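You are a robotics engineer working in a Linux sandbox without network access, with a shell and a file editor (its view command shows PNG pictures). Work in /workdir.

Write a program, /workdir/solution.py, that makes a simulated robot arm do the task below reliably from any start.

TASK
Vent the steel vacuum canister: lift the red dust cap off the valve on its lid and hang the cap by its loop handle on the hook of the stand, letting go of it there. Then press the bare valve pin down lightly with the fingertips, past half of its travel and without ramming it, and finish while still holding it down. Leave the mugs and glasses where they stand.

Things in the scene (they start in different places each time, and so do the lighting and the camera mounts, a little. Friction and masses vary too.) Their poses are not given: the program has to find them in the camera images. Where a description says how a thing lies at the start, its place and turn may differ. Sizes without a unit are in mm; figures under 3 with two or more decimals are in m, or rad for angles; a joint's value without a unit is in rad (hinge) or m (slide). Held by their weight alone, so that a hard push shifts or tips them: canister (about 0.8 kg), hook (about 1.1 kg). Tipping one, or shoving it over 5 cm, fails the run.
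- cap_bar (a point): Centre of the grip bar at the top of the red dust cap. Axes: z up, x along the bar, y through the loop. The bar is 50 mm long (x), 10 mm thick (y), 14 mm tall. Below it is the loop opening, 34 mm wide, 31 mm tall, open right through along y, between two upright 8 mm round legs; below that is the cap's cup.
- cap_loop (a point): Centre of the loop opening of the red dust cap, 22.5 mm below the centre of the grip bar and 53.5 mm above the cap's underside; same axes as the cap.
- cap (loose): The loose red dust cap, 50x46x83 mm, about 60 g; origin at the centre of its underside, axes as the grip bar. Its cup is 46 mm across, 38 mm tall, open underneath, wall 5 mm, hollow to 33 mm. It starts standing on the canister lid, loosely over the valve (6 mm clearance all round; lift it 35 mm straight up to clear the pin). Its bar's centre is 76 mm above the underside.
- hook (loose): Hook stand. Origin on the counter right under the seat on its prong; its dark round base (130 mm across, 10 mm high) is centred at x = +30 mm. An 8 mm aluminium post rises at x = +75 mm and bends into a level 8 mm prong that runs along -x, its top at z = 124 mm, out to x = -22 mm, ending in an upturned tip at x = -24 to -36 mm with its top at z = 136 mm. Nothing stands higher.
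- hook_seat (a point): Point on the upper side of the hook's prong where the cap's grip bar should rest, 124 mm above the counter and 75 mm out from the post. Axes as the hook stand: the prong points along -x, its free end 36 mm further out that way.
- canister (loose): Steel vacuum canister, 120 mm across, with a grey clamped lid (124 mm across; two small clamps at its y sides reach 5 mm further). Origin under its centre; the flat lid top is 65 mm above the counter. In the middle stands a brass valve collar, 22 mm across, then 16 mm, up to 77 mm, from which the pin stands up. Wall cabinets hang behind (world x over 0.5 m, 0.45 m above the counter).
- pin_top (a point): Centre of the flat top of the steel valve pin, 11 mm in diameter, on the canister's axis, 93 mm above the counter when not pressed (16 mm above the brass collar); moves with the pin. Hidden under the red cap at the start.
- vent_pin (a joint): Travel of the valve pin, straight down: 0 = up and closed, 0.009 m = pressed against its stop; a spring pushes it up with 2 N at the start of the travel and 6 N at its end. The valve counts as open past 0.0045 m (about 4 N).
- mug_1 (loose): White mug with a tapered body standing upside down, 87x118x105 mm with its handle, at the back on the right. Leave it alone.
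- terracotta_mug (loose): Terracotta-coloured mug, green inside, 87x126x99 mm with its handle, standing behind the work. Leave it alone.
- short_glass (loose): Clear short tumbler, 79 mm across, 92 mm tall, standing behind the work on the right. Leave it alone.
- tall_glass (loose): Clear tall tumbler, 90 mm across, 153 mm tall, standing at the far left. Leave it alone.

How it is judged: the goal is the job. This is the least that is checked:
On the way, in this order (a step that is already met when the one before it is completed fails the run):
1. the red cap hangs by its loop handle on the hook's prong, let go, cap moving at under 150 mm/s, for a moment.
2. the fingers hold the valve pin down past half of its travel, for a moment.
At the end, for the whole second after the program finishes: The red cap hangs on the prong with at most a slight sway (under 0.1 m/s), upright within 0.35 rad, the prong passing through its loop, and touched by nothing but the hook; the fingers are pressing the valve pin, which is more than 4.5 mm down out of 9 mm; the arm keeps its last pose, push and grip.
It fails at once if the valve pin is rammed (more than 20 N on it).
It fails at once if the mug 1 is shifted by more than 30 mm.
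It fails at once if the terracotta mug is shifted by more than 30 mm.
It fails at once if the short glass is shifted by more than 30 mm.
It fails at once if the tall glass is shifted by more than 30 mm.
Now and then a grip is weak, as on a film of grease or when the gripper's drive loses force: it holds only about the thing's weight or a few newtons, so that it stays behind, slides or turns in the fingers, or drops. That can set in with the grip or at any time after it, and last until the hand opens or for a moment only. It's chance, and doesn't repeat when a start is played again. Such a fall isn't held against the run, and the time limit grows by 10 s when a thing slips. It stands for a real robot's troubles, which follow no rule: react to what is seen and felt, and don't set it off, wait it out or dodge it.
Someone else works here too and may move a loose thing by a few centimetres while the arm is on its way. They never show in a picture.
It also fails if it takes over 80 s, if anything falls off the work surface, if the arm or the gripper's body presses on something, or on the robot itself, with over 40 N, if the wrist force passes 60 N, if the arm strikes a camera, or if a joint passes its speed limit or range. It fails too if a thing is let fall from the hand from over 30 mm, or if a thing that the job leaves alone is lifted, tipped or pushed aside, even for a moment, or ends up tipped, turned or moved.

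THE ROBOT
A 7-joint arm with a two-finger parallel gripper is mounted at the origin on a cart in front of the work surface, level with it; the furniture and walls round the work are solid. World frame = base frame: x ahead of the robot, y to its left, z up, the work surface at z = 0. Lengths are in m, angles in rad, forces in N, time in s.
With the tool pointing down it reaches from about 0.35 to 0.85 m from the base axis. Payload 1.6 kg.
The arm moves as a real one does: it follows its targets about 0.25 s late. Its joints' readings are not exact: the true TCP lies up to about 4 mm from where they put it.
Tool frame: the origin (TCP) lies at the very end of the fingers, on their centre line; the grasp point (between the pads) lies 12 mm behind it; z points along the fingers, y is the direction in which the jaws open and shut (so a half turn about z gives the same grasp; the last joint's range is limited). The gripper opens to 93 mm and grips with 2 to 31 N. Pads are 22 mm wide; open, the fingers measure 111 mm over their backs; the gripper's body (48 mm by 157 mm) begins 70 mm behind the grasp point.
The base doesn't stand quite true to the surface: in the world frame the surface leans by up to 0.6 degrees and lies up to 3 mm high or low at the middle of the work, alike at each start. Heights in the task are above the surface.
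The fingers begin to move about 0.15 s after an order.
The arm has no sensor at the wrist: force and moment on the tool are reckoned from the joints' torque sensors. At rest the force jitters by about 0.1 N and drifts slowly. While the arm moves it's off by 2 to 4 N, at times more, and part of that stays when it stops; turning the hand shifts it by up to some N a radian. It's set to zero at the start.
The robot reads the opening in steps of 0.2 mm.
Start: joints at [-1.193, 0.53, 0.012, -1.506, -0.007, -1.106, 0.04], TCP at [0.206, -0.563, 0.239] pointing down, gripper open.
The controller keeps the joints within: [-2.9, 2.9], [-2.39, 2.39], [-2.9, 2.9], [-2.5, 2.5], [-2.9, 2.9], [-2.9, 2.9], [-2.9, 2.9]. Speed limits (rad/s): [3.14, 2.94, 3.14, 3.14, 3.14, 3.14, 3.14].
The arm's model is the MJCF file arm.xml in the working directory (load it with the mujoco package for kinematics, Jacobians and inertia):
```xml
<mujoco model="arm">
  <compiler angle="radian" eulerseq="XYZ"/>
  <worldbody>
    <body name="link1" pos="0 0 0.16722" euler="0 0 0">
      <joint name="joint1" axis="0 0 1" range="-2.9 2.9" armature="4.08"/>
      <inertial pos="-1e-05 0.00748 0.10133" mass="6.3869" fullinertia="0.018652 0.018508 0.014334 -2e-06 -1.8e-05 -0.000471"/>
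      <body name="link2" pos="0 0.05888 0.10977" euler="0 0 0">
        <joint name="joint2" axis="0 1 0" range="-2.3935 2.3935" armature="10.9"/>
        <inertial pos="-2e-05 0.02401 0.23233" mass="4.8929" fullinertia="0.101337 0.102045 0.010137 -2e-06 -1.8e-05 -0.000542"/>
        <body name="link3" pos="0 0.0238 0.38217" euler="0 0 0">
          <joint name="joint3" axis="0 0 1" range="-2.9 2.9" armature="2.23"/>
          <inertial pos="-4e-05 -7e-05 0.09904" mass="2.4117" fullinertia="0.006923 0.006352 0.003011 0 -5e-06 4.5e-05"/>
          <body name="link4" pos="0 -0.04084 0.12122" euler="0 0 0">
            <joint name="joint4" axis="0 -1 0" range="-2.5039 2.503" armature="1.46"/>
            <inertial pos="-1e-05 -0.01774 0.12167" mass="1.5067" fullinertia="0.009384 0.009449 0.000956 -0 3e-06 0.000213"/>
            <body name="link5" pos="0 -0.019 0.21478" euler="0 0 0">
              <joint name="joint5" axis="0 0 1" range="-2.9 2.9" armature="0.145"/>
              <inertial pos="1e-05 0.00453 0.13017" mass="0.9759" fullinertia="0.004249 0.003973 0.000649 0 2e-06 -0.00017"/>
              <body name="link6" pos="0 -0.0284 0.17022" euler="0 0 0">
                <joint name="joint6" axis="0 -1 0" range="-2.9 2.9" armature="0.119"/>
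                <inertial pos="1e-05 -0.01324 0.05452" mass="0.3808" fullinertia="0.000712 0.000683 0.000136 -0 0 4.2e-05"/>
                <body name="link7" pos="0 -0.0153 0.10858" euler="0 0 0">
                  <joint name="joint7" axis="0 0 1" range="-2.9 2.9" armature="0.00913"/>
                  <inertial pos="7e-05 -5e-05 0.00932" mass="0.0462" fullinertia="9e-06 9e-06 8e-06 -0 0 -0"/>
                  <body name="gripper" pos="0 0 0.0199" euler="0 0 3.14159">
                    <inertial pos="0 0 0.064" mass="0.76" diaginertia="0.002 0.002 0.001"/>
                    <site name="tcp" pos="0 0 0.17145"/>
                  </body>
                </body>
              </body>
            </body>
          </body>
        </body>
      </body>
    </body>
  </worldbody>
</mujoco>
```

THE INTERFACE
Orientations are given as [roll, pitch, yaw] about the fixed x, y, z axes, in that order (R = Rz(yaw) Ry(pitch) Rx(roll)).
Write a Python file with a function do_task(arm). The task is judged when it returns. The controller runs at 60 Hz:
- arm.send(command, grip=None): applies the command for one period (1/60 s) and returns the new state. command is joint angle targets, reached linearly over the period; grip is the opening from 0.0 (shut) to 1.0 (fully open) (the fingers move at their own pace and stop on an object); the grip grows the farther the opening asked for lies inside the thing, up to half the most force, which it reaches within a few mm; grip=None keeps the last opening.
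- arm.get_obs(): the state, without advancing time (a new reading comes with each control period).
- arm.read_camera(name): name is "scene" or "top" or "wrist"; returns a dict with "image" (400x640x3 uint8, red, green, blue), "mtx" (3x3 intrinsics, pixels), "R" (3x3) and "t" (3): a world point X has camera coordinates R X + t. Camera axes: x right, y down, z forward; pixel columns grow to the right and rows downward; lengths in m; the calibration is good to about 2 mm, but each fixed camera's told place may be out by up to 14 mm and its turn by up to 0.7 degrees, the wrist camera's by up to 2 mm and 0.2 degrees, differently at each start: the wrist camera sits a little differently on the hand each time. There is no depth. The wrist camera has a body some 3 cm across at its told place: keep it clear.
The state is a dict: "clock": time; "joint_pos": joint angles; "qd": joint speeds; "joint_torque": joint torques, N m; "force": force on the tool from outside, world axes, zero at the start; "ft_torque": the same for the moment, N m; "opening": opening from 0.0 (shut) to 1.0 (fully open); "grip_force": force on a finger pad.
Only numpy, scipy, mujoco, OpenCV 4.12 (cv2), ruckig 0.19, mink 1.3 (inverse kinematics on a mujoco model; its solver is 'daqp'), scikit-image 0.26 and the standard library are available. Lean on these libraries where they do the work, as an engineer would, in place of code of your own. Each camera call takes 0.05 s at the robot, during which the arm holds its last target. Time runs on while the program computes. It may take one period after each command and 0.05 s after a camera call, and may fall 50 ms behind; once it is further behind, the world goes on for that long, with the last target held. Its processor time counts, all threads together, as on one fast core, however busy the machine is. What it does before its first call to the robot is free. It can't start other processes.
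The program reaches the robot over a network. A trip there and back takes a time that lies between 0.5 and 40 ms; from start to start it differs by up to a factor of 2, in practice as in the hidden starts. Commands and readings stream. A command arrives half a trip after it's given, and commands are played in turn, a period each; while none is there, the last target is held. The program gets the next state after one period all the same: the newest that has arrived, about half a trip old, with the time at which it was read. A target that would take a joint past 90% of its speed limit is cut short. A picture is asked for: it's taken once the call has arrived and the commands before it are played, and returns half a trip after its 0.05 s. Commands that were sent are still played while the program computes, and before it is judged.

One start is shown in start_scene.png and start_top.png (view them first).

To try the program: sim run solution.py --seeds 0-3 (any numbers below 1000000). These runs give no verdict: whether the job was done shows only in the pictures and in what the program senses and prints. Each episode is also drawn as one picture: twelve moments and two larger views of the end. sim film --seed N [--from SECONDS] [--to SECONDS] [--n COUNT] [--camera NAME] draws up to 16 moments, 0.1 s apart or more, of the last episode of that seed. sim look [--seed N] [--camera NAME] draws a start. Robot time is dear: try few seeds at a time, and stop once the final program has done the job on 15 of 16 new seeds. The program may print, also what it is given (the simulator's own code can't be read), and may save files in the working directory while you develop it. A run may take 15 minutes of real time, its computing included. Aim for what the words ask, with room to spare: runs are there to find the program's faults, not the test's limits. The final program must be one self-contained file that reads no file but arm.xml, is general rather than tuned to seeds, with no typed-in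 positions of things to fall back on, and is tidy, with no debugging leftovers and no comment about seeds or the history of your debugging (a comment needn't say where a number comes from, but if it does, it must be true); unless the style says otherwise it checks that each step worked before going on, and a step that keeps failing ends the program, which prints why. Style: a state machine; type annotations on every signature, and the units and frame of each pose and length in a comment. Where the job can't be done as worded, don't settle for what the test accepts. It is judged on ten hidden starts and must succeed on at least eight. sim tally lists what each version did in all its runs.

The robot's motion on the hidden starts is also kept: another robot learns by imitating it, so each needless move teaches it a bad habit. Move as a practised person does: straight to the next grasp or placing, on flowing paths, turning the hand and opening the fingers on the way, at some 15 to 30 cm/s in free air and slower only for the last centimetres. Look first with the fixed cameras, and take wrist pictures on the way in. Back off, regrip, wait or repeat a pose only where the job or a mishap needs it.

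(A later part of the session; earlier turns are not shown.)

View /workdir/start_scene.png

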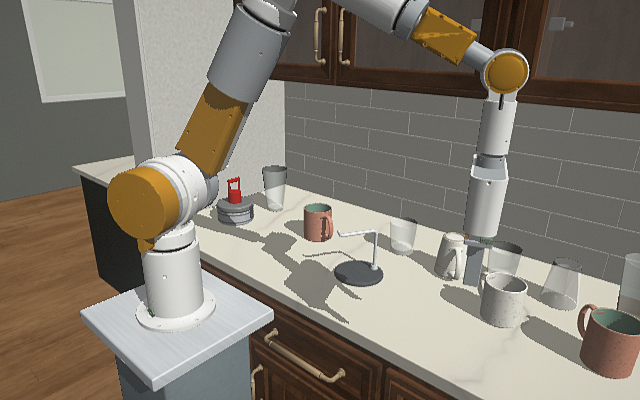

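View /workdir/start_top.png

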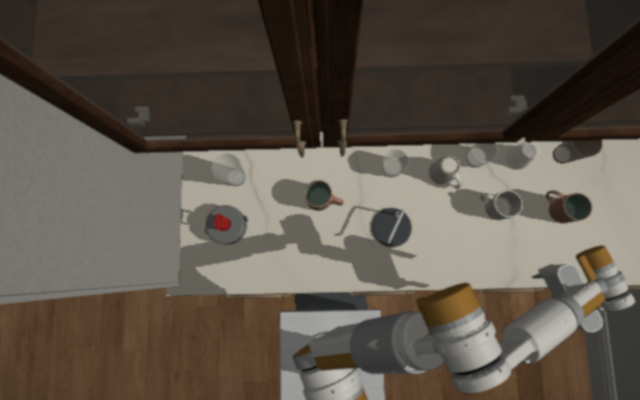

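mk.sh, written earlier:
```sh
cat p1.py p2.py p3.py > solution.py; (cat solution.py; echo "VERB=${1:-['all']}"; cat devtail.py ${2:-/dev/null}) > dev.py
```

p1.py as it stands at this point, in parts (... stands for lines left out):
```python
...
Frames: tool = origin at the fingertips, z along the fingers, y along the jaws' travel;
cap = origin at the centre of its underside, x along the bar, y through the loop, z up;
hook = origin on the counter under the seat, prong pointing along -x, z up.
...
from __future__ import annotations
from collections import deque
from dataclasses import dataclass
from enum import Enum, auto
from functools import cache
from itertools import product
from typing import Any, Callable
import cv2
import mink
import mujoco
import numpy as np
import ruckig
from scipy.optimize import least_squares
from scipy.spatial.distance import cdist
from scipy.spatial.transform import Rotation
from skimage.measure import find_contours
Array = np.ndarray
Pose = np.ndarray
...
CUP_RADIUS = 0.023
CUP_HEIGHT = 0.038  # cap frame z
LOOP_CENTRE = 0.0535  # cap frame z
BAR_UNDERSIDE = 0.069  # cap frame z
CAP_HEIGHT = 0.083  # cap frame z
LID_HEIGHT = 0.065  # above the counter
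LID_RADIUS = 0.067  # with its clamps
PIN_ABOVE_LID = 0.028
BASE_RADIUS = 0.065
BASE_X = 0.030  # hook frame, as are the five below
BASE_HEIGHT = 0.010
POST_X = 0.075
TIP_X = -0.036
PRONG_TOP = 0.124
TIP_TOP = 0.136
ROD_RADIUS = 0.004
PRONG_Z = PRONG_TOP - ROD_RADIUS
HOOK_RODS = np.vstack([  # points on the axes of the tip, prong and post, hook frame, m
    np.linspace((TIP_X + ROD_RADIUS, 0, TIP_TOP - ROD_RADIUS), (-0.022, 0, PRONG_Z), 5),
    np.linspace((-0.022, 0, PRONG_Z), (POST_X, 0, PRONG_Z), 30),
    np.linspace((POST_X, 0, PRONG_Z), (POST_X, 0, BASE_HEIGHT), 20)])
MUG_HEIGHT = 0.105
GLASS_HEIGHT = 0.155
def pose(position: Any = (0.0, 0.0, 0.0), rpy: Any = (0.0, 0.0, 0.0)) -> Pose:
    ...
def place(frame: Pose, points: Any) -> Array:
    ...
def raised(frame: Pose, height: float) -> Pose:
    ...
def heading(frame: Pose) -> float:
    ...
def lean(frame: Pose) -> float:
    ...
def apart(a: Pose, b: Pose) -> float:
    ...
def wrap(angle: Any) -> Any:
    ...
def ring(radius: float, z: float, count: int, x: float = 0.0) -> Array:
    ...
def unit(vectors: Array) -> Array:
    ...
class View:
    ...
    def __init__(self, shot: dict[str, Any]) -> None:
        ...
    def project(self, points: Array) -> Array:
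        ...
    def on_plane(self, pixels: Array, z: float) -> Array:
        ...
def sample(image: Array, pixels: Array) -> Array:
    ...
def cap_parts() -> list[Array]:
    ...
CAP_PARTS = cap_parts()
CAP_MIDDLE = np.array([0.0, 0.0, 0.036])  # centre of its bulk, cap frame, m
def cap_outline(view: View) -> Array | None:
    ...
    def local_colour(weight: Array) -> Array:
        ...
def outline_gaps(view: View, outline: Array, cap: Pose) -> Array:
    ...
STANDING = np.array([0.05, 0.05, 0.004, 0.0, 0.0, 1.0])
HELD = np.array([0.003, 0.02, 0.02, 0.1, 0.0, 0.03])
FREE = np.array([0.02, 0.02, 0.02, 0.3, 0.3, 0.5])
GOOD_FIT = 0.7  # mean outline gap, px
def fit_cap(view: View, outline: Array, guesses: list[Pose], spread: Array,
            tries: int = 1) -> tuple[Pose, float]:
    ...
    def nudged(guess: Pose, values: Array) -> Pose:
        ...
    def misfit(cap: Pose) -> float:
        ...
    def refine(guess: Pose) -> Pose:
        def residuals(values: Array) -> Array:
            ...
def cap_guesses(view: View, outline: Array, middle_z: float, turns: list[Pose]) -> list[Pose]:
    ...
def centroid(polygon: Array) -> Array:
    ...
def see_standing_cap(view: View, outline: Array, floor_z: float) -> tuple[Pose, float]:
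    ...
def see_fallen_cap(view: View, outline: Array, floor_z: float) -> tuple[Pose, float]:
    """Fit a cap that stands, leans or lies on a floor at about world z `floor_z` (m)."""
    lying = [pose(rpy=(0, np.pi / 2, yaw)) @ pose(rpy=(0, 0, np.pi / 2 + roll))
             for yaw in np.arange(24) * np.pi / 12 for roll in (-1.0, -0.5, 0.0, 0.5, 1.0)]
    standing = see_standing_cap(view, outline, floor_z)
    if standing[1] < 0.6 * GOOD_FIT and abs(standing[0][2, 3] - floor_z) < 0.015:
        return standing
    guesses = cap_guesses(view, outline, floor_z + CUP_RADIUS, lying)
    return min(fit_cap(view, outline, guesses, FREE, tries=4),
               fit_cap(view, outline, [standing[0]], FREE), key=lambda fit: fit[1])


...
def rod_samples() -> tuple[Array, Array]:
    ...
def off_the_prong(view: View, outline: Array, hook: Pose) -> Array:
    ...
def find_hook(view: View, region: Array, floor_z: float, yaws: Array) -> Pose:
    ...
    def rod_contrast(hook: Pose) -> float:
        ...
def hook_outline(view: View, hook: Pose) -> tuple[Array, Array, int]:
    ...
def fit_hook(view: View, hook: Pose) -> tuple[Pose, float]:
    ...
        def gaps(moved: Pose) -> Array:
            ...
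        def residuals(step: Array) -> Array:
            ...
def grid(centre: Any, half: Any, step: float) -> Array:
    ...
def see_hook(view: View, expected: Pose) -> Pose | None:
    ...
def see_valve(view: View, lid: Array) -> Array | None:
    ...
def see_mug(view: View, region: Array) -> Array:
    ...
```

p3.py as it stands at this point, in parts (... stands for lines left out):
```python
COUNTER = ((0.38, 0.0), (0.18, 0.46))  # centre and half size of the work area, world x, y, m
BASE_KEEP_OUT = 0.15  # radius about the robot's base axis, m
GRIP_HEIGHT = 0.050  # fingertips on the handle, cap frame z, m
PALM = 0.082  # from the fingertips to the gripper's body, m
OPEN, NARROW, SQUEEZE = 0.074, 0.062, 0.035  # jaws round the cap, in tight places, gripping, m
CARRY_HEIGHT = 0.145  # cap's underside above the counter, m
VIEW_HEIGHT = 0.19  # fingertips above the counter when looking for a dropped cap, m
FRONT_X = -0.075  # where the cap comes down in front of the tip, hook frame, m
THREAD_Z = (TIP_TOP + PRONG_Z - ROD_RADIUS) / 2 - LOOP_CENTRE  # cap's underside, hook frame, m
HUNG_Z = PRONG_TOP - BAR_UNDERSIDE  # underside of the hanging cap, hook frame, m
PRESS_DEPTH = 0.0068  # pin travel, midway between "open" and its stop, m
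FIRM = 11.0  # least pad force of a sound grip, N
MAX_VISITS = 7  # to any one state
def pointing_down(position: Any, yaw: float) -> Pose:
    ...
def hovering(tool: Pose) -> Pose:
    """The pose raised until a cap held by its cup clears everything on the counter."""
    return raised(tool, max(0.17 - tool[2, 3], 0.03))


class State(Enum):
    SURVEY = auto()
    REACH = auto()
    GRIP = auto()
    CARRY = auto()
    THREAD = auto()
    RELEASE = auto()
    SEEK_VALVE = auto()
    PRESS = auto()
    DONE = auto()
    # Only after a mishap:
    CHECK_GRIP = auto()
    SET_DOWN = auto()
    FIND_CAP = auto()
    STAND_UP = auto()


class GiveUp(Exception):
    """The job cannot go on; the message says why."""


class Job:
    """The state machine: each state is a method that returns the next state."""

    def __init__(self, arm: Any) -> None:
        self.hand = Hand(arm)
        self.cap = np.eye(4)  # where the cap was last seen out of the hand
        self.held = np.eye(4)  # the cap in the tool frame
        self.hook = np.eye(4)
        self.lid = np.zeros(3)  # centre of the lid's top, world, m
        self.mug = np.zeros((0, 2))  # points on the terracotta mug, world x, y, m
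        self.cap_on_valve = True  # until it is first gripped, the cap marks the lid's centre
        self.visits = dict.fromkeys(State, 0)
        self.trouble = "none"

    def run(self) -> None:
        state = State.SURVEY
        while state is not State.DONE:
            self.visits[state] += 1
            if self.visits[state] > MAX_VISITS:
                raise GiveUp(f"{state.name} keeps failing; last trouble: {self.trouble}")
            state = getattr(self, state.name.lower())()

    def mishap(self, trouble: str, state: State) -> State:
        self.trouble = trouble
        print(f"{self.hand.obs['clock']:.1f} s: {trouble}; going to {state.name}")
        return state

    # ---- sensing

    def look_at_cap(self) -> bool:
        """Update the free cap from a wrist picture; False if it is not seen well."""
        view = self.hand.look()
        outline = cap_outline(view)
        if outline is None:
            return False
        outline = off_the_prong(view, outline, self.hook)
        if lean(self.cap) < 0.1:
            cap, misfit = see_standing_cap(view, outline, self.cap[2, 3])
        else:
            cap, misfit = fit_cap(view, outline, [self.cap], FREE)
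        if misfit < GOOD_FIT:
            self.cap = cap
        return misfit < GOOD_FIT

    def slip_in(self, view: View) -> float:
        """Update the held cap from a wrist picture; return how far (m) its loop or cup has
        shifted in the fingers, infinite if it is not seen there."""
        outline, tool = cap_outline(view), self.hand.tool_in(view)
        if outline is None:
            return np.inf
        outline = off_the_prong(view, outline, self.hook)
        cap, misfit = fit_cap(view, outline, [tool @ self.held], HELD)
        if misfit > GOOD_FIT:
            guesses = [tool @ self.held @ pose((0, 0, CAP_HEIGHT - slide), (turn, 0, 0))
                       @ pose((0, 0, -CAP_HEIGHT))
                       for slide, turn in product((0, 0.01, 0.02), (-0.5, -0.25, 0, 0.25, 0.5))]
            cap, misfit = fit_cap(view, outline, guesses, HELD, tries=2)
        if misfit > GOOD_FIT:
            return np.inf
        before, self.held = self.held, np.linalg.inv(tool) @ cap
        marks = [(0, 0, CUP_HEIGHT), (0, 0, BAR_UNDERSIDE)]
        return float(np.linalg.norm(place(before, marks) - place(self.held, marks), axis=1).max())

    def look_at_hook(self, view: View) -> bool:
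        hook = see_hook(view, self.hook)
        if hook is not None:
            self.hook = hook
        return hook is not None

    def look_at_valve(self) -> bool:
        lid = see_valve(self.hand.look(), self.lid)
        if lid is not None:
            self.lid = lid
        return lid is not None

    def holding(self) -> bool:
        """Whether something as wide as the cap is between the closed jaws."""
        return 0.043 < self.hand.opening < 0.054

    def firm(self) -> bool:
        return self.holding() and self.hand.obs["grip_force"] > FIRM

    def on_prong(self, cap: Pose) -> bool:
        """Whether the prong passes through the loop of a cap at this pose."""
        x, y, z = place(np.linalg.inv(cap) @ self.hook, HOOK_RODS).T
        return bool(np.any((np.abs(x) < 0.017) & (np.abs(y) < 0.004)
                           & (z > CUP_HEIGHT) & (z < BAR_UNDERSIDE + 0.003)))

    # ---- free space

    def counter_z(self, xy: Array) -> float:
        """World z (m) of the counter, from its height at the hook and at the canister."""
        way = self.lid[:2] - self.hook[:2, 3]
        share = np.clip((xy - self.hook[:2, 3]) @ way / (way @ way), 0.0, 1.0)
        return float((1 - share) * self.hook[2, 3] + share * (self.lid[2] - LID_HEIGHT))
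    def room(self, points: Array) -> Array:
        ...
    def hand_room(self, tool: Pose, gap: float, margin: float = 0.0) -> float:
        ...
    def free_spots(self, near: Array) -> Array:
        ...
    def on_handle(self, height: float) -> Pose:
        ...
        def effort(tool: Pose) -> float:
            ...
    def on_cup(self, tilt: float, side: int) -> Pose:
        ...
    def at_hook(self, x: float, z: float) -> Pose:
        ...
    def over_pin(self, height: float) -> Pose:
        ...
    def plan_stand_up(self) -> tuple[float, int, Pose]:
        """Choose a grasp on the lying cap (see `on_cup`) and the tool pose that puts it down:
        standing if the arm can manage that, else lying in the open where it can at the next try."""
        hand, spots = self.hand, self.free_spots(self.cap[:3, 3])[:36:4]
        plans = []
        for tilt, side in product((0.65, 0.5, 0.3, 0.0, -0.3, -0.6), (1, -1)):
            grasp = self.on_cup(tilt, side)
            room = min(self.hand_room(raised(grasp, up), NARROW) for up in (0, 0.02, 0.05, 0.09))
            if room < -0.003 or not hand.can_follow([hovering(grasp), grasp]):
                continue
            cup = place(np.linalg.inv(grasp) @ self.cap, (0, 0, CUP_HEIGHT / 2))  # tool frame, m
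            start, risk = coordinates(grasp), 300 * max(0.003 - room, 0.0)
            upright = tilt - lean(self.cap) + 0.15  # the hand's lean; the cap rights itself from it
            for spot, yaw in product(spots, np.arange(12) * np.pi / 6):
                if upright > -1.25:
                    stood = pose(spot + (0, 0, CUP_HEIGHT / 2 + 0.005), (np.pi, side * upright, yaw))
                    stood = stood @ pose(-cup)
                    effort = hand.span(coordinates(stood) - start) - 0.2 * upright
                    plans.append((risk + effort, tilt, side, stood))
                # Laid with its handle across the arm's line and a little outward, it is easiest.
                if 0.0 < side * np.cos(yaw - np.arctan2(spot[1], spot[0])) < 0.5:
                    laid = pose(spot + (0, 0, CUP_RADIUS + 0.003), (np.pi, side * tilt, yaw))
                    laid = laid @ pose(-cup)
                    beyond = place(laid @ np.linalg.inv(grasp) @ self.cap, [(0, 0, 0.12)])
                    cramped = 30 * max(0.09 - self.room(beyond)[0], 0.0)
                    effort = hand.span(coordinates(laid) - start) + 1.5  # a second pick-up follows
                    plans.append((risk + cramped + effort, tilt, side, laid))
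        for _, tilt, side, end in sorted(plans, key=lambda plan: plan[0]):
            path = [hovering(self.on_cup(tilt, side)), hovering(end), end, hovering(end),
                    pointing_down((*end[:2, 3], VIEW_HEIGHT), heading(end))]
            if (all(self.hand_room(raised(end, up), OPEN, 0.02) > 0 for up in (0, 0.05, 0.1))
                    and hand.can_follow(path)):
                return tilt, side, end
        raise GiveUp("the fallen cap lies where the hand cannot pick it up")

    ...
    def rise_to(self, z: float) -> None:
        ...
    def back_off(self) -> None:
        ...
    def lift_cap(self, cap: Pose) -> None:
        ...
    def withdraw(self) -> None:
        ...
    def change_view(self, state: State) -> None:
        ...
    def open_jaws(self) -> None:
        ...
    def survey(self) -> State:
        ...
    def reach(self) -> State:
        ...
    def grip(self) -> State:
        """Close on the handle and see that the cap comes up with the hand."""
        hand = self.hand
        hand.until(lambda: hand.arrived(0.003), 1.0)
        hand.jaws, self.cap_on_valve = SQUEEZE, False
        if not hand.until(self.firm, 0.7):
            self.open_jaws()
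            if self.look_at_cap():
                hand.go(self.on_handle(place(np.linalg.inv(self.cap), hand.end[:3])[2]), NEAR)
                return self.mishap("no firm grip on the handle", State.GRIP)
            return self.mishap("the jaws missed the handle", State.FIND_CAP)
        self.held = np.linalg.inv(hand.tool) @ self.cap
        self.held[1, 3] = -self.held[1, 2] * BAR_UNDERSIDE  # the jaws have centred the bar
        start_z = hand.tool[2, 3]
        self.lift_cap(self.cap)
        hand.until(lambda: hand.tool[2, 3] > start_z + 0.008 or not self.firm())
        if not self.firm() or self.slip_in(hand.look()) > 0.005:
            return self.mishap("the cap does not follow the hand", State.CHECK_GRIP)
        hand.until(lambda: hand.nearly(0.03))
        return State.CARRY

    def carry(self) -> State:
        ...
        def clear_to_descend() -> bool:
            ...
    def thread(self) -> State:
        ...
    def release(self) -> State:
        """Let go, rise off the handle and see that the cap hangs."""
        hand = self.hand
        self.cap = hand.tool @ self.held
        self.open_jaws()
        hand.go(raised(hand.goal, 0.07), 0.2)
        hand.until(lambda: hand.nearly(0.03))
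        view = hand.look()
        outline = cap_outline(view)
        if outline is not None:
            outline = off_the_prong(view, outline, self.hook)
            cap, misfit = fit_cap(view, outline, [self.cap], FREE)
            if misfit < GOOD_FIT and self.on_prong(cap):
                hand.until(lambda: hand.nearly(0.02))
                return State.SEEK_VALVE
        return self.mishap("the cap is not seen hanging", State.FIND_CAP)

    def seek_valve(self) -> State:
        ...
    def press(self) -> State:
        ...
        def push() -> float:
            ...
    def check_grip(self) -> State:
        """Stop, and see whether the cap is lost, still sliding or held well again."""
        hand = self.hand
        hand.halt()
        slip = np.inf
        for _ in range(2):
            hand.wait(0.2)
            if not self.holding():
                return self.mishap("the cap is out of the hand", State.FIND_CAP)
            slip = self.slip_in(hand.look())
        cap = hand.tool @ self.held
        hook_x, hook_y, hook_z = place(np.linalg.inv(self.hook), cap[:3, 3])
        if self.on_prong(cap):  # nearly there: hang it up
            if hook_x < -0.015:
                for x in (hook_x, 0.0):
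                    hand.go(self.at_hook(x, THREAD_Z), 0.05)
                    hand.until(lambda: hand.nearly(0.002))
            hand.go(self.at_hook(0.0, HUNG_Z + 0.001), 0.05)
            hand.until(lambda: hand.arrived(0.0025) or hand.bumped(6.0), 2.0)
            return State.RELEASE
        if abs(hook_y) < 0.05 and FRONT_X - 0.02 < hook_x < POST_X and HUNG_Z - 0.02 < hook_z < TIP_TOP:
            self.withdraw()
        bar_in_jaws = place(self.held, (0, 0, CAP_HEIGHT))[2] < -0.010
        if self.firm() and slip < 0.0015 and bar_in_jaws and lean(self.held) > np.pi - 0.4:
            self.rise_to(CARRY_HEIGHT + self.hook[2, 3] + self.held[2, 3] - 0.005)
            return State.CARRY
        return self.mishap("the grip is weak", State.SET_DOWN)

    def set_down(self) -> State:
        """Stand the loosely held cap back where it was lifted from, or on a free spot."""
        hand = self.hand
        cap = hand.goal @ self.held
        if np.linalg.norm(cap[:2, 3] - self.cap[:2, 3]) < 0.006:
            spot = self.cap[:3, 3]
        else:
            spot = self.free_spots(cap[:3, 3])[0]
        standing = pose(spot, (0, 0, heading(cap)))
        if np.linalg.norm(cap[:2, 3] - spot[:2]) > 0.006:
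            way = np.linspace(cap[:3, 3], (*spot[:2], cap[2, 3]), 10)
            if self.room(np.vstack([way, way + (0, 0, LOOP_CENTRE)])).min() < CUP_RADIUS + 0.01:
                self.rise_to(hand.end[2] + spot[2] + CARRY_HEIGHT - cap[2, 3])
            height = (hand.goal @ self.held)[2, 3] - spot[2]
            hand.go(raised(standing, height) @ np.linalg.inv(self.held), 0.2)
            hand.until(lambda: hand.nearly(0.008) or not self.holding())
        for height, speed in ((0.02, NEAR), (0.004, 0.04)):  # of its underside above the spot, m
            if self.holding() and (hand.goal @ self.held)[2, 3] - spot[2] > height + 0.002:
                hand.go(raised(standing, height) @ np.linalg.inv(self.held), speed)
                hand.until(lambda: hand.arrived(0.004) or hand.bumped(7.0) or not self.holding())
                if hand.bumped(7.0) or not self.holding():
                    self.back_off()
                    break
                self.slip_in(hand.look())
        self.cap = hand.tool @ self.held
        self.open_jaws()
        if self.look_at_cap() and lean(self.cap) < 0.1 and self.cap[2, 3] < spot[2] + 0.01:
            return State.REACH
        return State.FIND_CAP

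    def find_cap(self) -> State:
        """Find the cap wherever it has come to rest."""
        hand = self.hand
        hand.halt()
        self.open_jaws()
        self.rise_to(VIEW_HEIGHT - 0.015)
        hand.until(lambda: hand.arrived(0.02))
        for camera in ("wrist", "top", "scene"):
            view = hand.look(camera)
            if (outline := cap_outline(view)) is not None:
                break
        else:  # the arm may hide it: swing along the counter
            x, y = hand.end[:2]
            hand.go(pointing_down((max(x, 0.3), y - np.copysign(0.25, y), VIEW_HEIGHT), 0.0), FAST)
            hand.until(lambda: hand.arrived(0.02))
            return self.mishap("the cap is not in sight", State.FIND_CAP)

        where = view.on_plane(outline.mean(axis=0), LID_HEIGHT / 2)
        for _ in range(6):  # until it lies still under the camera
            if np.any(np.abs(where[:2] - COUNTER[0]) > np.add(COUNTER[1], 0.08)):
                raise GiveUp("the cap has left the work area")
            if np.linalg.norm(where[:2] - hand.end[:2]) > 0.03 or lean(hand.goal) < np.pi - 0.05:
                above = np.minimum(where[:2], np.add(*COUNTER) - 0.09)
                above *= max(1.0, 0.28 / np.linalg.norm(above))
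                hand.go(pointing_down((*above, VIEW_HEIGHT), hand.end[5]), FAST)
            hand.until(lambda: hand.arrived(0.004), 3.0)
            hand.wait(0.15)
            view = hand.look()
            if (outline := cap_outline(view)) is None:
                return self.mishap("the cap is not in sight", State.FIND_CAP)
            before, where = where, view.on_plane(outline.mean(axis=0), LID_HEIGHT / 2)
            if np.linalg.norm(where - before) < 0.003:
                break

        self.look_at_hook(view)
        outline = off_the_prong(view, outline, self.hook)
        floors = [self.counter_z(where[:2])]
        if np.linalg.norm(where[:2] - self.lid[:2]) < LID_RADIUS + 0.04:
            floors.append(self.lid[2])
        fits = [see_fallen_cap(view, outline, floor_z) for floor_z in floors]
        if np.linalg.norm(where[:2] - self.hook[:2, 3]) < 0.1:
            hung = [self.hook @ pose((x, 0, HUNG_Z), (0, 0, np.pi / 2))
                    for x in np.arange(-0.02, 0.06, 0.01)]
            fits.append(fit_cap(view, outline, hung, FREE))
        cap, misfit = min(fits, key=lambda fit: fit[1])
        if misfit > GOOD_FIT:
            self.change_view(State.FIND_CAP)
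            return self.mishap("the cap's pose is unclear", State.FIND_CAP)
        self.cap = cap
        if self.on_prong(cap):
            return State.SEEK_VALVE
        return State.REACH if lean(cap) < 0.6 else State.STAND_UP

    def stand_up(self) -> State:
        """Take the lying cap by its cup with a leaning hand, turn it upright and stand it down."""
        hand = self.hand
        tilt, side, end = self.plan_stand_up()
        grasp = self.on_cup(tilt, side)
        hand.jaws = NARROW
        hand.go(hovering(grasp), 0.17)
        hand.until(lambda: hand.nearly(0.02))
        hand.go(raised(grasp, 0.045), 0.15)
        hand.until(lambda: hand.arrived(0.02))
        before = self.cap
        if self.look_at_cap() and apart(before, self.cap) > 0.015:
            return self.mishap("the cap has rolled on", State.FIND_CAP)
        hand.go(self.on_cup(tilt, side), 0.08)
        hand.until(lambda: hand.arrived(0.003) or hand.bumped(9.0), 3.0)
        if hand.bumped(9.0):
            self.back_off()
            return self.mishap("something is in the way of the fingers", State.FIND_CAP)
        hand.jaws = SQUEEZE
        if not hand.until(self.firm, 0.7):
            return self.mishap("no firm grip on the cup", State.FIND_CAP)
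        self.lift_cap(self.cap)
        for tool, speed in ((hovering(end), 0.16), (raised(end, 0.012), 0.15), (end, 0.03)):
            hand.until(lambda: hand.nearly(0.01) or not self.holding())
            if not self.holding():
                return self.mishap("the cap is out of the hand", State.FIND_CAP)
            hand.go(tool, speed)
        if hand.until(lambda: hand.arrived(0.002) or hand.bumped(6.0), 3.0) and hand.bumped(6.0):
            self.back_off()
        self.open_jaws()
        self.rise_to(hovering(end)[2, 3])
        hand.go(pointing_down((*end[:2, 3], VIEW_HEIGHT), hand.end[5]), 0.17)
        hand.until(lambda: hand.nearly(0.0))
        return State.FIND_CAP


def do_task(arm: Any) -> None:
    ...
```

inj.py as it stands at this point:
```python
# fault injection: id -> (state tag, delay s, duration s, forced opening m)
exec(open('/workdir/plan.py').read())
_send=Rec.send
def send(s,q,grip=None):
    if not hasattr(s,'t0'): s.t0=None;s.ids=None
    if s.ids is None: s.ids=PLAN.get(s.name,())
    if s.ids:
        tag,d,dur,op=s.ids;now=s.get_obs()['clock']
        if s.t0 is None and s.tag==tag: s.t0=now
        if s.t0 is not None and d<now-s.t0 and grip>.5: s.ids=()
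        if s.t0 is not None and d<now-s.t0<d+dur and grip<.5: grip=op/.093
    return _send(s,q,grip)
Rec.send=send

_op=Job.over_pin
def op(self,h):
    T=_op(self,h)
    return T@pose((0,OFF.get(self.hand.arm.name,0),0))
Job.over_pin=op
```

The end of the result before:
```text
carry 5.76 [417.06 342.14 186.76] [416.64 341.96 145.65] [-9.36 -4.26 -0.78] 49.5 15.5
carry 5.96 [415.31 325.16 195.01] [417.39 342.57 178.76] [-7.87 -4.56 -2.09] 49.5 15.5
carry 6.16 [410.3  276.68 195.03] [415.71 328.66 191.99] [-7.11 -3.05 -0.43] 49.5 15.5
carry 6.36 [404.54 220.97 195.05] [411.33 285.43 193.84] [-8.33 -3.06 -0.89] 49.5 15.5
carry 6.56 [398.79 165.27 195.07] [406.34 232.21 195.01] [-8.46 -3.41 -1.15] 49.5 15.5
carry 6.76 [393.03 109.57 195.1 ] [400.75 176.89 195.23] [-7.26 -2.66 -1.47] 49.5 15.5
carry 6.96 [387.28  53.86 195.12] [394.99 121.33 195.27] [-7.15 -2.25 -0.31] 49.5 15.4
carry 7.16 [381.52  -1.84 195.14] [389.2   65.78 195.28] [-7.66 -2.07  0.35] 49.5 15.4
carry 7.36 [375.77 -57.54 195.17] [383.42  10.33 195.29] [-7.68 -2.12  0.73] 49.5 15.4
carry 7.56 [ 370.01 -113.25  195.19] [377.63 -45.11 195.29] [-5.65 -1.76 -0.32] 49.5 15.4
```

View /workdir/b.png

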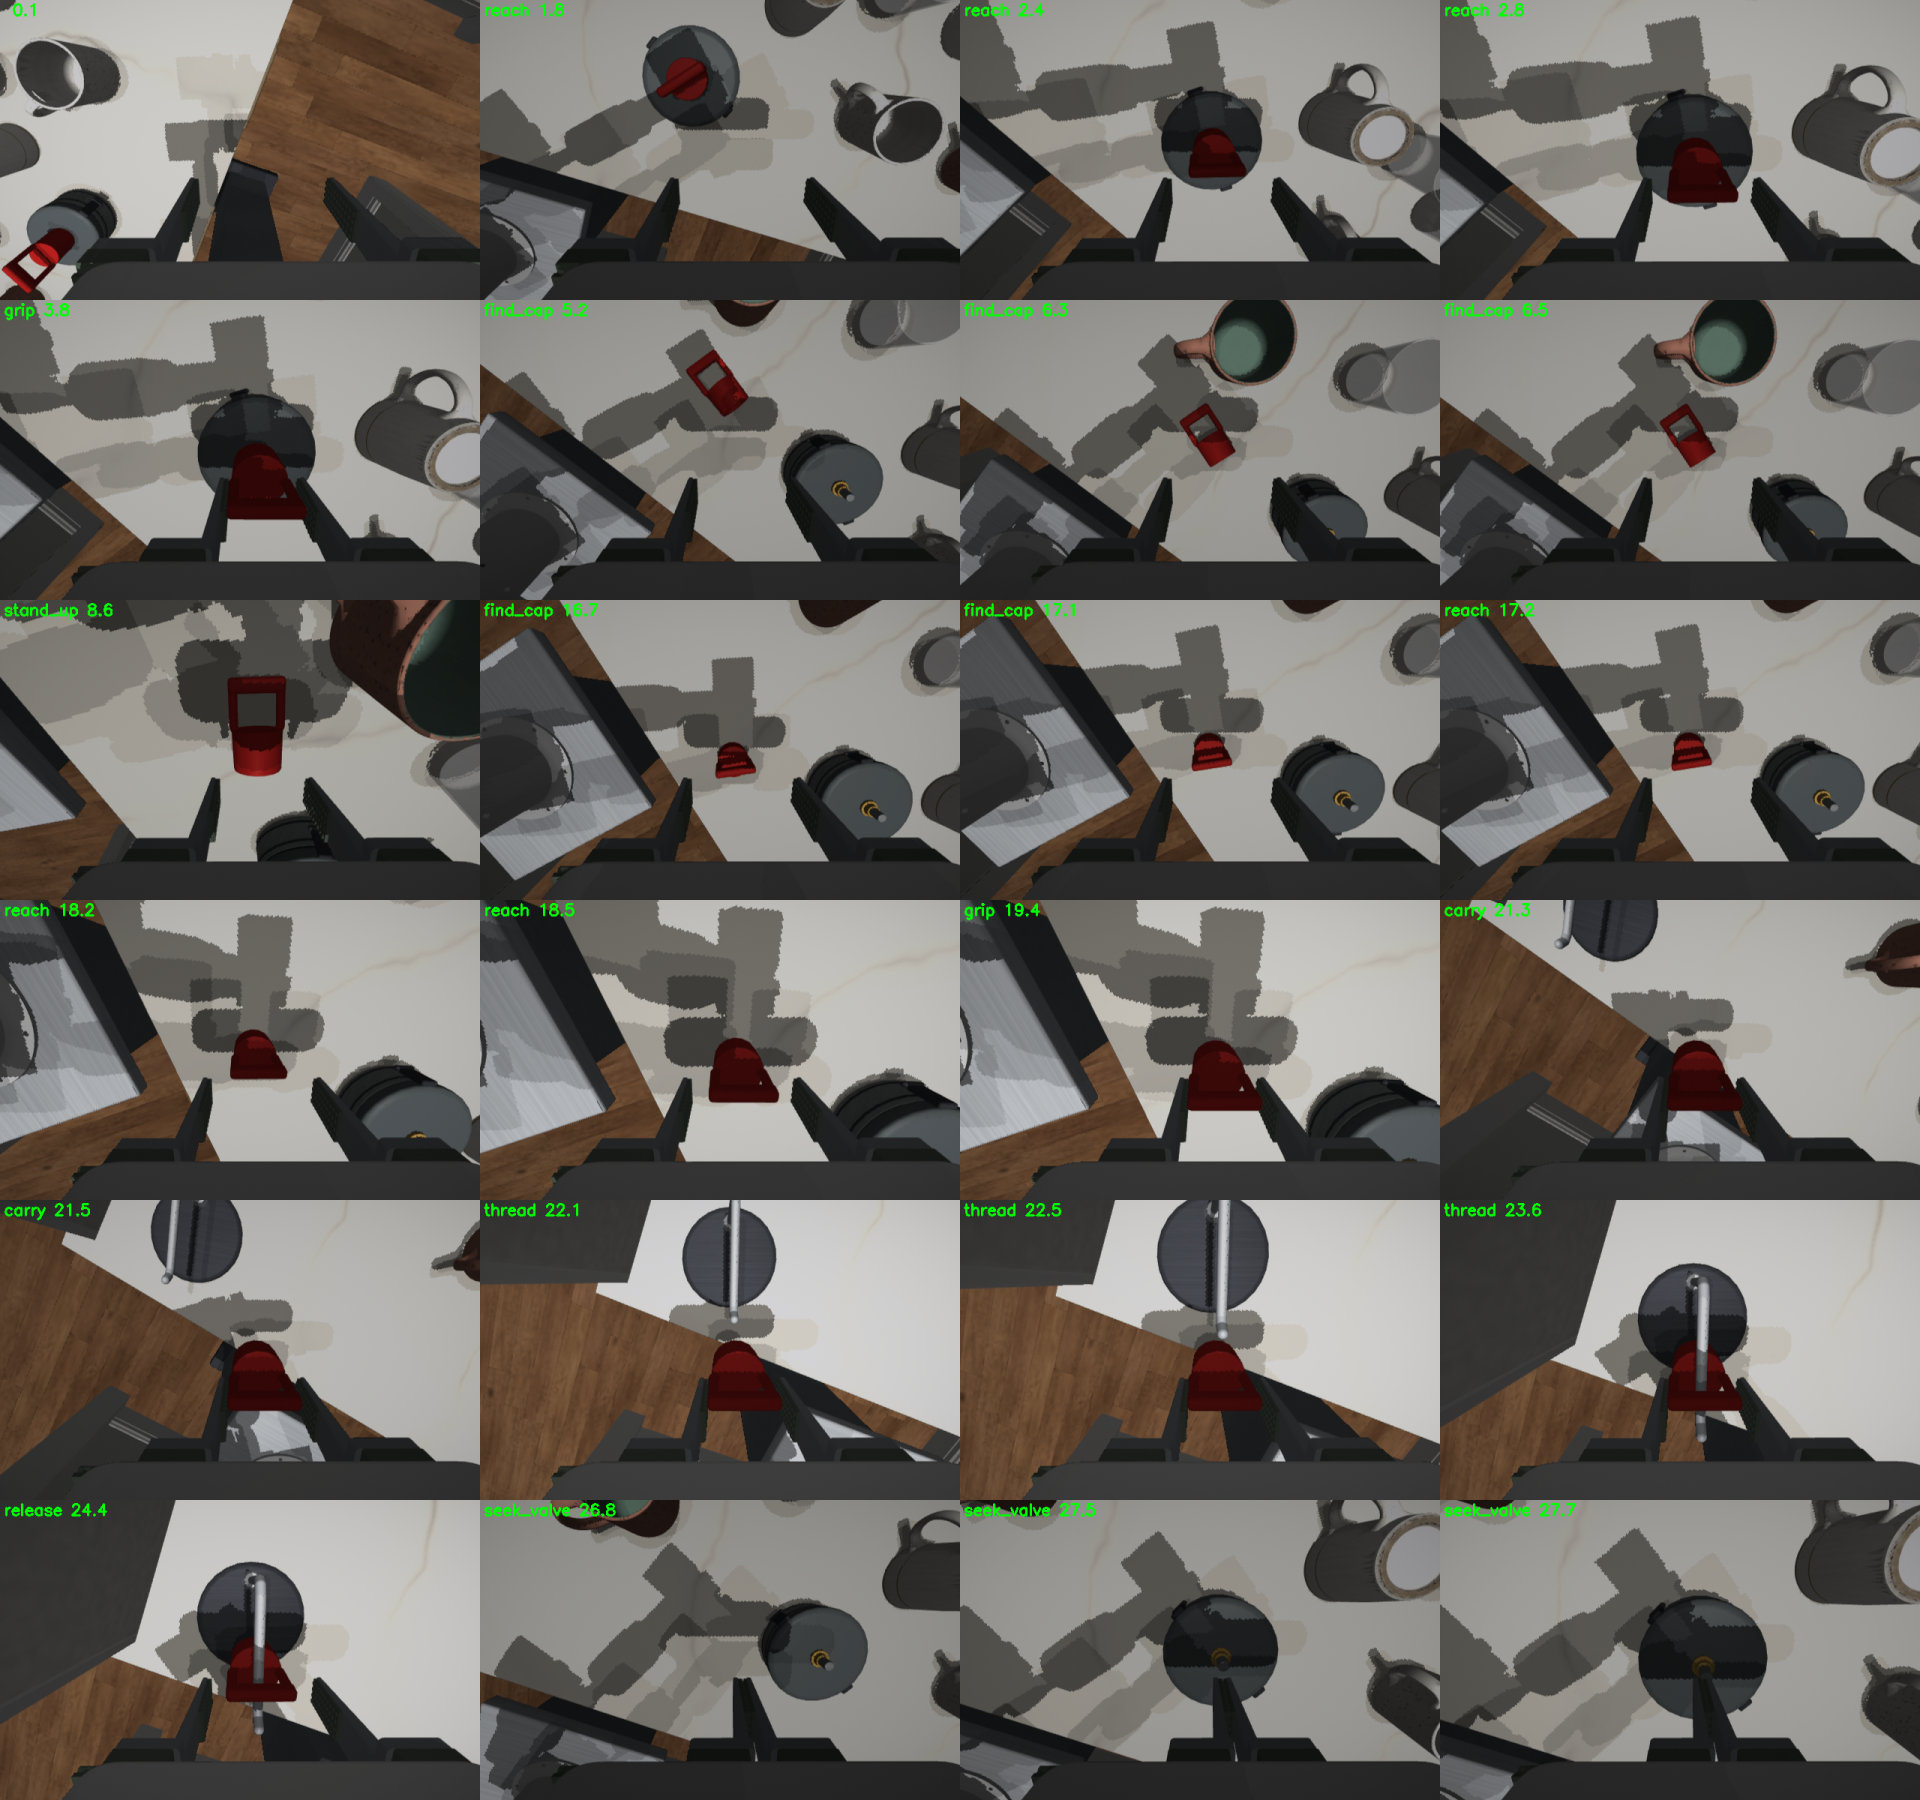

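```bash
cd /workdir; python - <<'E'
def rep(s,a,b):
    assert s.count(a)==1,(s.count(a),a);return s.replace(a,b)
s=open('p1.py').read()
s=rep(s,'''    lying = [pose(rpy=(0, np.pi / 2, yaw)) @ pose(rpy=(0, 0, np.pi / 2 + roll))
             for yaw in np.arange(24) * np.pi / 12 for roll in (-1.0, -0.5, 0.0, 0.5, 1.0)]
''','''    # On the cup's side, rolled one way or the other, or tipped over onto the bar (rad).
    rests = [(np.pi / 2, roll) for roll in (-1.0, -0.5, 0.0, 0.5, 1.0)] + [(2.0, 0.0)]
    lying = [pose(rpy=(0, tip, yaw)) @ pose(rpy=(0, 0, np.pi / 2 + roll))
             for yaw in np.arange(24) * np.pi / 12 for tip, roll in rests]
''')
s=rep(s,"FREE, tries=4)","FREE, tries=6)")
open('p1.py','w').write(s)
s=open('p3.py').read()
a=s.index("            cup = place(np.linalg.inv(grasp)");b=s.index("        for _, tilt, side, end in sorted")
s=s[:a]+'''            held = np.linalg.inv(grasp) @ self.cap
            start, risk = coordinates(grasp), 300 * max(0.003 - room, 0.0)
            # From a lean of 0.15 rad the cap rights itself when let go.
            for cap_lean, yaw in product((0.15, np.pi / 2), np.arange(12) * np.pi / 6):
                hand_lean = tilt - lean(self.cap) + cap_lean
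                if hand_lean < -1.25:
                    continue
                turn = pose(rpy=(np.pi, side * hand_lean, yaw))
                lowest = place(turn @ held, np.vstack(CAP_PARTS))[:, 2].min()  # m
                for spot in spots:
                    end = pose(spot + (0, 0, 0.003 - lowest)) @ turn
                    cost = risk + hand.span(coordinates(end) - start) + 0.2 * abs(hand_lean)
                    if cap_lean > 1.0:
                        # The next pick-up wants the handle across the arm's line, with room beyond.
                        if not 0.0 < side * np.cos(yaw - np.arctan2(spot[1], spot[0])) < 0.5:
                            continue
                        beyond = self.room(place(end @ held, [(0, 0, 0.12)]))[0]
                        cost += 1.5 + 30 * max(0.09 - beyond, 0.0)
                    plans.append((cost, tilt, side, end))
'''+s[b:]
s=rep(s,'''            return self.mishap("the cap has rolled on", State.FIND_CAP)
''','''            return self.mishap("the cap has rolled on", State.FIND_CAP)
        if abs(lean(before) - lean(self.cap)) > 0.15:
            return self.mishap("the cap lies otherwise than it seemed", State.STAND_UP)
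''')
a=s.index("        if self.on_prong(cap):  # nearly there");b=s.index("        if abs(hook_y) < 0.05")
s=s[:a]+'''        if self.on_prong(cap):
            return State.RESEAT
'''+s[b:]
s=rep(s,'''    def set_down(self)''','''    def reseat(self) -> State:
        """Take a held cap that is already over the prong on to the seat."""
        hand = self.hand
        x = place(np.linalg.inv(self.hook) @ hand.goal @ self.held, (0, 0, BAR_UNDERSIDE))[0]
        way = [(x, THREAD_Z), (0.0, THREAD_Z)] if abs(x) > 0.012 else []  # hook frame x, z, m
        for x, z in (*way, (0.0, HUNG_Z + 0.001)):
            hand.until(lambda: hand.nearly(0.002))
            hand.go(self.at_hook(x, z), 0.06)
        hand.until(lambda: hand.arrived(0.0025) or hand.bumped(6.0), 2.0)
        return State.RELEASE

    def set_down(self)''')
s=rep(s,"    SET_DOWN = auto()\n","    RESEAT = auto()\n    SET_DOWN = auto()\n")
s=rep(s,'''        start_z = hand.tool[2, 3]
''','''        if self.on_prong(self.cap):
            return State.RESEAT
        start_z = hand.tool[2, 3]
''')
s=rep(s,'''    # ---- free space
''','''    def hangs_well(self, cap: Pose) -> bool:
        """Whether a cap at this pose hangs upright on the level part of the prong."""
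        x = place(np.linalg.inv(self.hook) @ cap, (0, 0, BAR_UNDERSIDE))[0]
        return self.on_prong(cap) and x > -0.022 and lean(cap) < 0.25

    # ---- free space
''')
s=rep(s,"if misfit < GOOD_FIT and self.on_prong(cap):","if misfit < GOOD_FIT and self.hangs_well(cap):")
s=rep(s,'''        if self.on_prong(cap):
            return State.SEEK_VALVE''','''        if self.hangs_well(cap):
            return State.SEEK_VALVE''')
s=rep(s,"for x in np.arange(-0.02, 0.06, 0.01)]","for x in np.arange(-0.03, 0.06, 0.01)]")
open('p3.py','w').write(s)
s=open('inj.py').read()
s=s.replace("if s.t0 is not None and d<now-s.t0<d+dur and grip<.5: grip=op/.093","""if s.t0 is not None and d<now-s.t0<d+dur and grip<.5:
            if op==0:
                o=dict(_send(s,q,grip));o['grip_force']=4.8;return o
            grip=op/.093""")
open('inj.py','w').write(s)
E
cat > plan.py <<'E'
PLAN={'57ad95':('carry',1.0,30,0),'540cc1':('carry',.6,.09,.0515),'a2c3ae':('thread',1.5,.25,.056),'d446b5':('thread',.9,30,0)}
OFF={}
E
sh mk.sh "['find_cap','stand_up','set_down','check_grip','press','reseat']" inj.py; OMP_NUM_THREADS=1 python t9.py | tail -1; sim run dev.py --seeds 6-9 | sed 's/ hook \[.*lid/ lid/'
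```

```text
80 84
seed 6: ran (12.0 s, 0.08 s of it while the program computed)
  peaks (forces smoothed over 0.04 s; joint_speed as a share of its limit): {'wrist_N': 3.3, 'joint_speed': 0.27}
  printed:
    id 57ad95
    6.7 s: the cap slips; going to CHECK_GRIP
    7.30 check_grip end tool [393.  110.9 194.7] cap [417.1 342.4  65.5] 2.455/0.000 held [-0.7  1.1 50.3] -1.566/3.128 lid [417.1 342.4  65.5] pad 15.5
    7.3 s: the cap slips; going to CHECK_GRIP
    7.88 check_grip end tool [393.  109.6 195.1] cap [417.1 342.4  65.5] 2.455/0.000 held [-0.6  1.  50.2] -1.568/3.127 lid [417.1 342.4  65.5] pad 15.5
    7.9 s: the cap slips; going to CHECK_GRIP
    8.46 check_grip end tool [393.  109.5 195.1] cap [417.1 342.4  65.5] 2.455/0.000 held [-0.6  1.  50.2] -1.568/3.129 lid [417.1 342.4  65.5] pad 15.5
    8.5 s: the cap slips; going to CHECK_GRIP
    9.01 check_grip end tool [393.  109.5 195.1] cap [417.1 342.4  65.5] 2.455/0.000 held [-0.7  1.1 50.3] -1.567/3.128 lid [417.1 342.4  65.5] pad 15.5
    9.0 s: the cap slips; going to CHECK_GRIP
    9.57 check_grip end tool [393.  109.5 195.1] cap [417.1 342.4  65.5] 2.455/0.000 held [-0.7  1.1 50.3] -1.567/3.128 lid [417.1 342.4  65.5] pad 15.5
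    9.6 s: the cap slips; going to CHECK_GRIP
    10.13 check_grip end tool [393.  109.5 195.2] cap [417.1 342.4  65.5] 2.455/0.000 held [-0.6  1.1 50.3] -1.568/3.129 lid [417.1 342.4  65.5] pad 15.5
    10.2 s: the cap slips; going to CHECK_GRIP
    10.70 check_grip end tool [393.  109.6 195.1] cap [417.1 342.4  65.5] 2.455/0.000 held [-0.6  1.  50.2] -1.568/3.129 lid [417.1 342.4  65.5] pad 15.5
    Giving up: CARRY keeps failing; last trouble: the cap slips
seed 7: ran (41.38 s, 1.38 s of it while the program computed)
  peaks (forces smoothed over 0.04 s; joint_speed as a share of its limit): {'wrist_N': 19.21, 'joint_speed': 0.61}
  printed:
    id 540cc1
    4.6 s: the cap slips; going to CHECK_GRIP
    4.8 s: the cap is out of the hand; going to FIND_CAP
    4.78 check_grip end tool [ 390.1 -140.4  195.9] cap [ 439.6 -279.8   68.3] 2.447/0.000 held [-0.5 -0.  50.5] -1.567/3.134 lid [ 439.6 -279.8   68.3] pad 0.0
    6.53 find_cap end tool [392.9 -51.7 190. ] cap [428.7 -89.7  23.6] -2.564/1.541 held [-0.5 -0.  50.5] -1.567/3.134 lid [ 439.6 -279.8   68.3] pad 0.0
    16.58 stand_up end tool [348.4  79.2 183.2] cap [432.5 -88.7  24.3] -2.569/1.549 held [-0.5 -0.  50.5] -1.567/3.134 lid [ 439.6 -279.8   68.3] pad 0.0
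    17.00 find_cap end tool [349.9  79.4 189.7] cap [347.9  57.5  23.3] -3.117/1.552 held [-0.5 -0.  50.5] -1.567/3.134 lid [ 439.6 -279.8   68.3] pad 0.0
    26.97 stand_up end tool [376.  -38.8 186.3] cap [348.6  56.1  23. ] -3.111/1.546 held [-0.5 -0.  50.5] -1.567/3.134 lid [ 439.6 -279.8   68.3] pad 0.0
    27.37 find_cap end tool [379.2 -40.3 189.9] cap [373.8 -46.9   0.8] 0.297/0.000 held [-0.5 -0.  50.5] -1.567/3.134 lid [ 439.6 -279.8   68.3] pad 0.0
    40.06 press end tool [ 439.8 -279.5   90.4] cap [292.4 352.4  56.6] -1.189/0.003 held [-0.  -0.5 61. ] 1.571/3.135 lid [ 439.8 -279.4   68.3] pad 2.3
seed 8: ran (22.86 s, 0.42 s of it while the program computed)
  peaks (forces smoothed over 0.04 s; joint_speed as a share of its limit): {'wrist_N': 6.28, 'joint_speed': 0.28}; upsets: ['hook was moved 16 mm at 8.2 s']
  printed:
    id a2c3ae
    8.3 s: the hook has moved; going to THREAD
    9.4 s: the cap slips; going to CHECK_GRIP
    9.6 s: the cap is out of the hand; going to FIND_CAP
    9.63 check_grip end tool [ 428.7 -172.4  124.2] cap [383.  333.8  64.7] 0.245/0.000 held [-0.4 -0.2 50.5] 1.579/3.140 lid [383.  333.8  64.7] pad 0.0
    12.97 find_cap end tool [ 402.  -171.9  190.1] cap [ 409.9 -167.9   69. ] 1.432/0.027 held [-0.4 -0.2 50.5] 1.579/3.140 lid [383.  333.8  64.7] pad 0.0
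    16.28 reseat end tool [ 441.5 -173.5  110.3] cap [ 411.5 -169.    70.1] 1.439/0.000 held [-0.4 -0.  50.8] -1.573/3.140 lid [383.  333.8  64.7] pad 15.5
    21.54 press end tool [382.5 334.7  86.7] cap [ 441.1 -173.4   59.5] 1.410/0.002 held [-0.4 -0.  50.8] -1.573/3.140 lid [382.4 334.7  64.7] pad 2.3
seed 9: ran (13.11 s, 0.08 s of it while the program computed)
  peaks (forces smoothed over 0.04 s; joint_speed as a share of its limit): {'wrist_N': 7.28, 'joint_speed': 0.39}; upsets: ['hook was moved 22 mm at 6.5 s']
  printed:
    id d446b5
    7.0 s: the hook has moved; going to THREAD
    7.0 s: the cap slips; going to CHECK_GRIP
    7.84 check_grip end tool [373.5 205.  162.5] cap [ 355.8 -233.5   69.9] 2.729/0.000 held [-0.1  1.4 51.1] 1.568/3.135 lid [ 355.8 -233.5   69.9] pad 4.8
    7.8 s: the cap slips; going to CHECK_GRIP
    8.42 check_grip end tool [373.9 205.4 176.2] cap [ 355.8 -233.5   69.9] 2.729/0.000 held [-0.1  1.4 51.2] 1.568/3.134 lid [ 355.8 -233.5   69.9] pad 15.5
    8.5 s: the cap slips; going to CHECK_GRIP
    9.10 check_grip end tool [374.3 204.6 177.4] cap [ 355.8 -233.5   69.9] 2.729/0.000 held [-0.   1.4 51. ] 1.569/3.135 lid [ 355.8 -233.5   69.9] pad 15.5
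    9.2 s: the cap slips; going to CHECK_GRIP
    9.77 check_grip end tool [374.8 203.8 178.7] cap [ 355.8 -233.5   69.9] 2.729/0.000 held [-0.1  1.4 51. ] 1.569/3.136 lid [ 355.8 -233.5   69.9] pad 15.5
    9.9 s: the cap slips; going to CHECK_GRIP
    10.45 check_grip end tool [375.2 203.  180. ] cap [ 355.8 -233.5   69.9] 2.729/0.000 held [-0.1  1.4 51.1] 1.569/3.135 lid [ 355.8 -233.5   69.9] pad 15.5
    10.6 s: the cap slips; going to CHECK_GRIP
    11.12 check_grip end tool [375.7 202.2 181.3] cap [ 355.8 -233.5   69.9] 2.729/0.000 held [-0.1  1.4 51. ] 1.568/3.135 lid [ 355.8 -233.5   69.9] pad 15.5
    11.2 s: the cap slips; going to CHECK_GRIP
    11.80 check_grip end tool [376.2 201.3 182.6] cap [ 355.8 -233.5   69.9] 2.729/0.000 held [-0.1  1.4 51. ] 1.568/3.136 lid [ 355.8 -233.5   69.9] pad 15.5
    Giving up: CARRY keeps failing; last trouble: the cap slips
seed 6 drawn, picture: /workdir/pics/film_43_6.png
seed 7 drawn, picture: /workdir/pics/film_43_7.png
seed 8 drawn, picture: /workdir/pics/film_43_8.png
seed 9 drawn, picture: /workdir/pics/film_43_9.png
4 run
```

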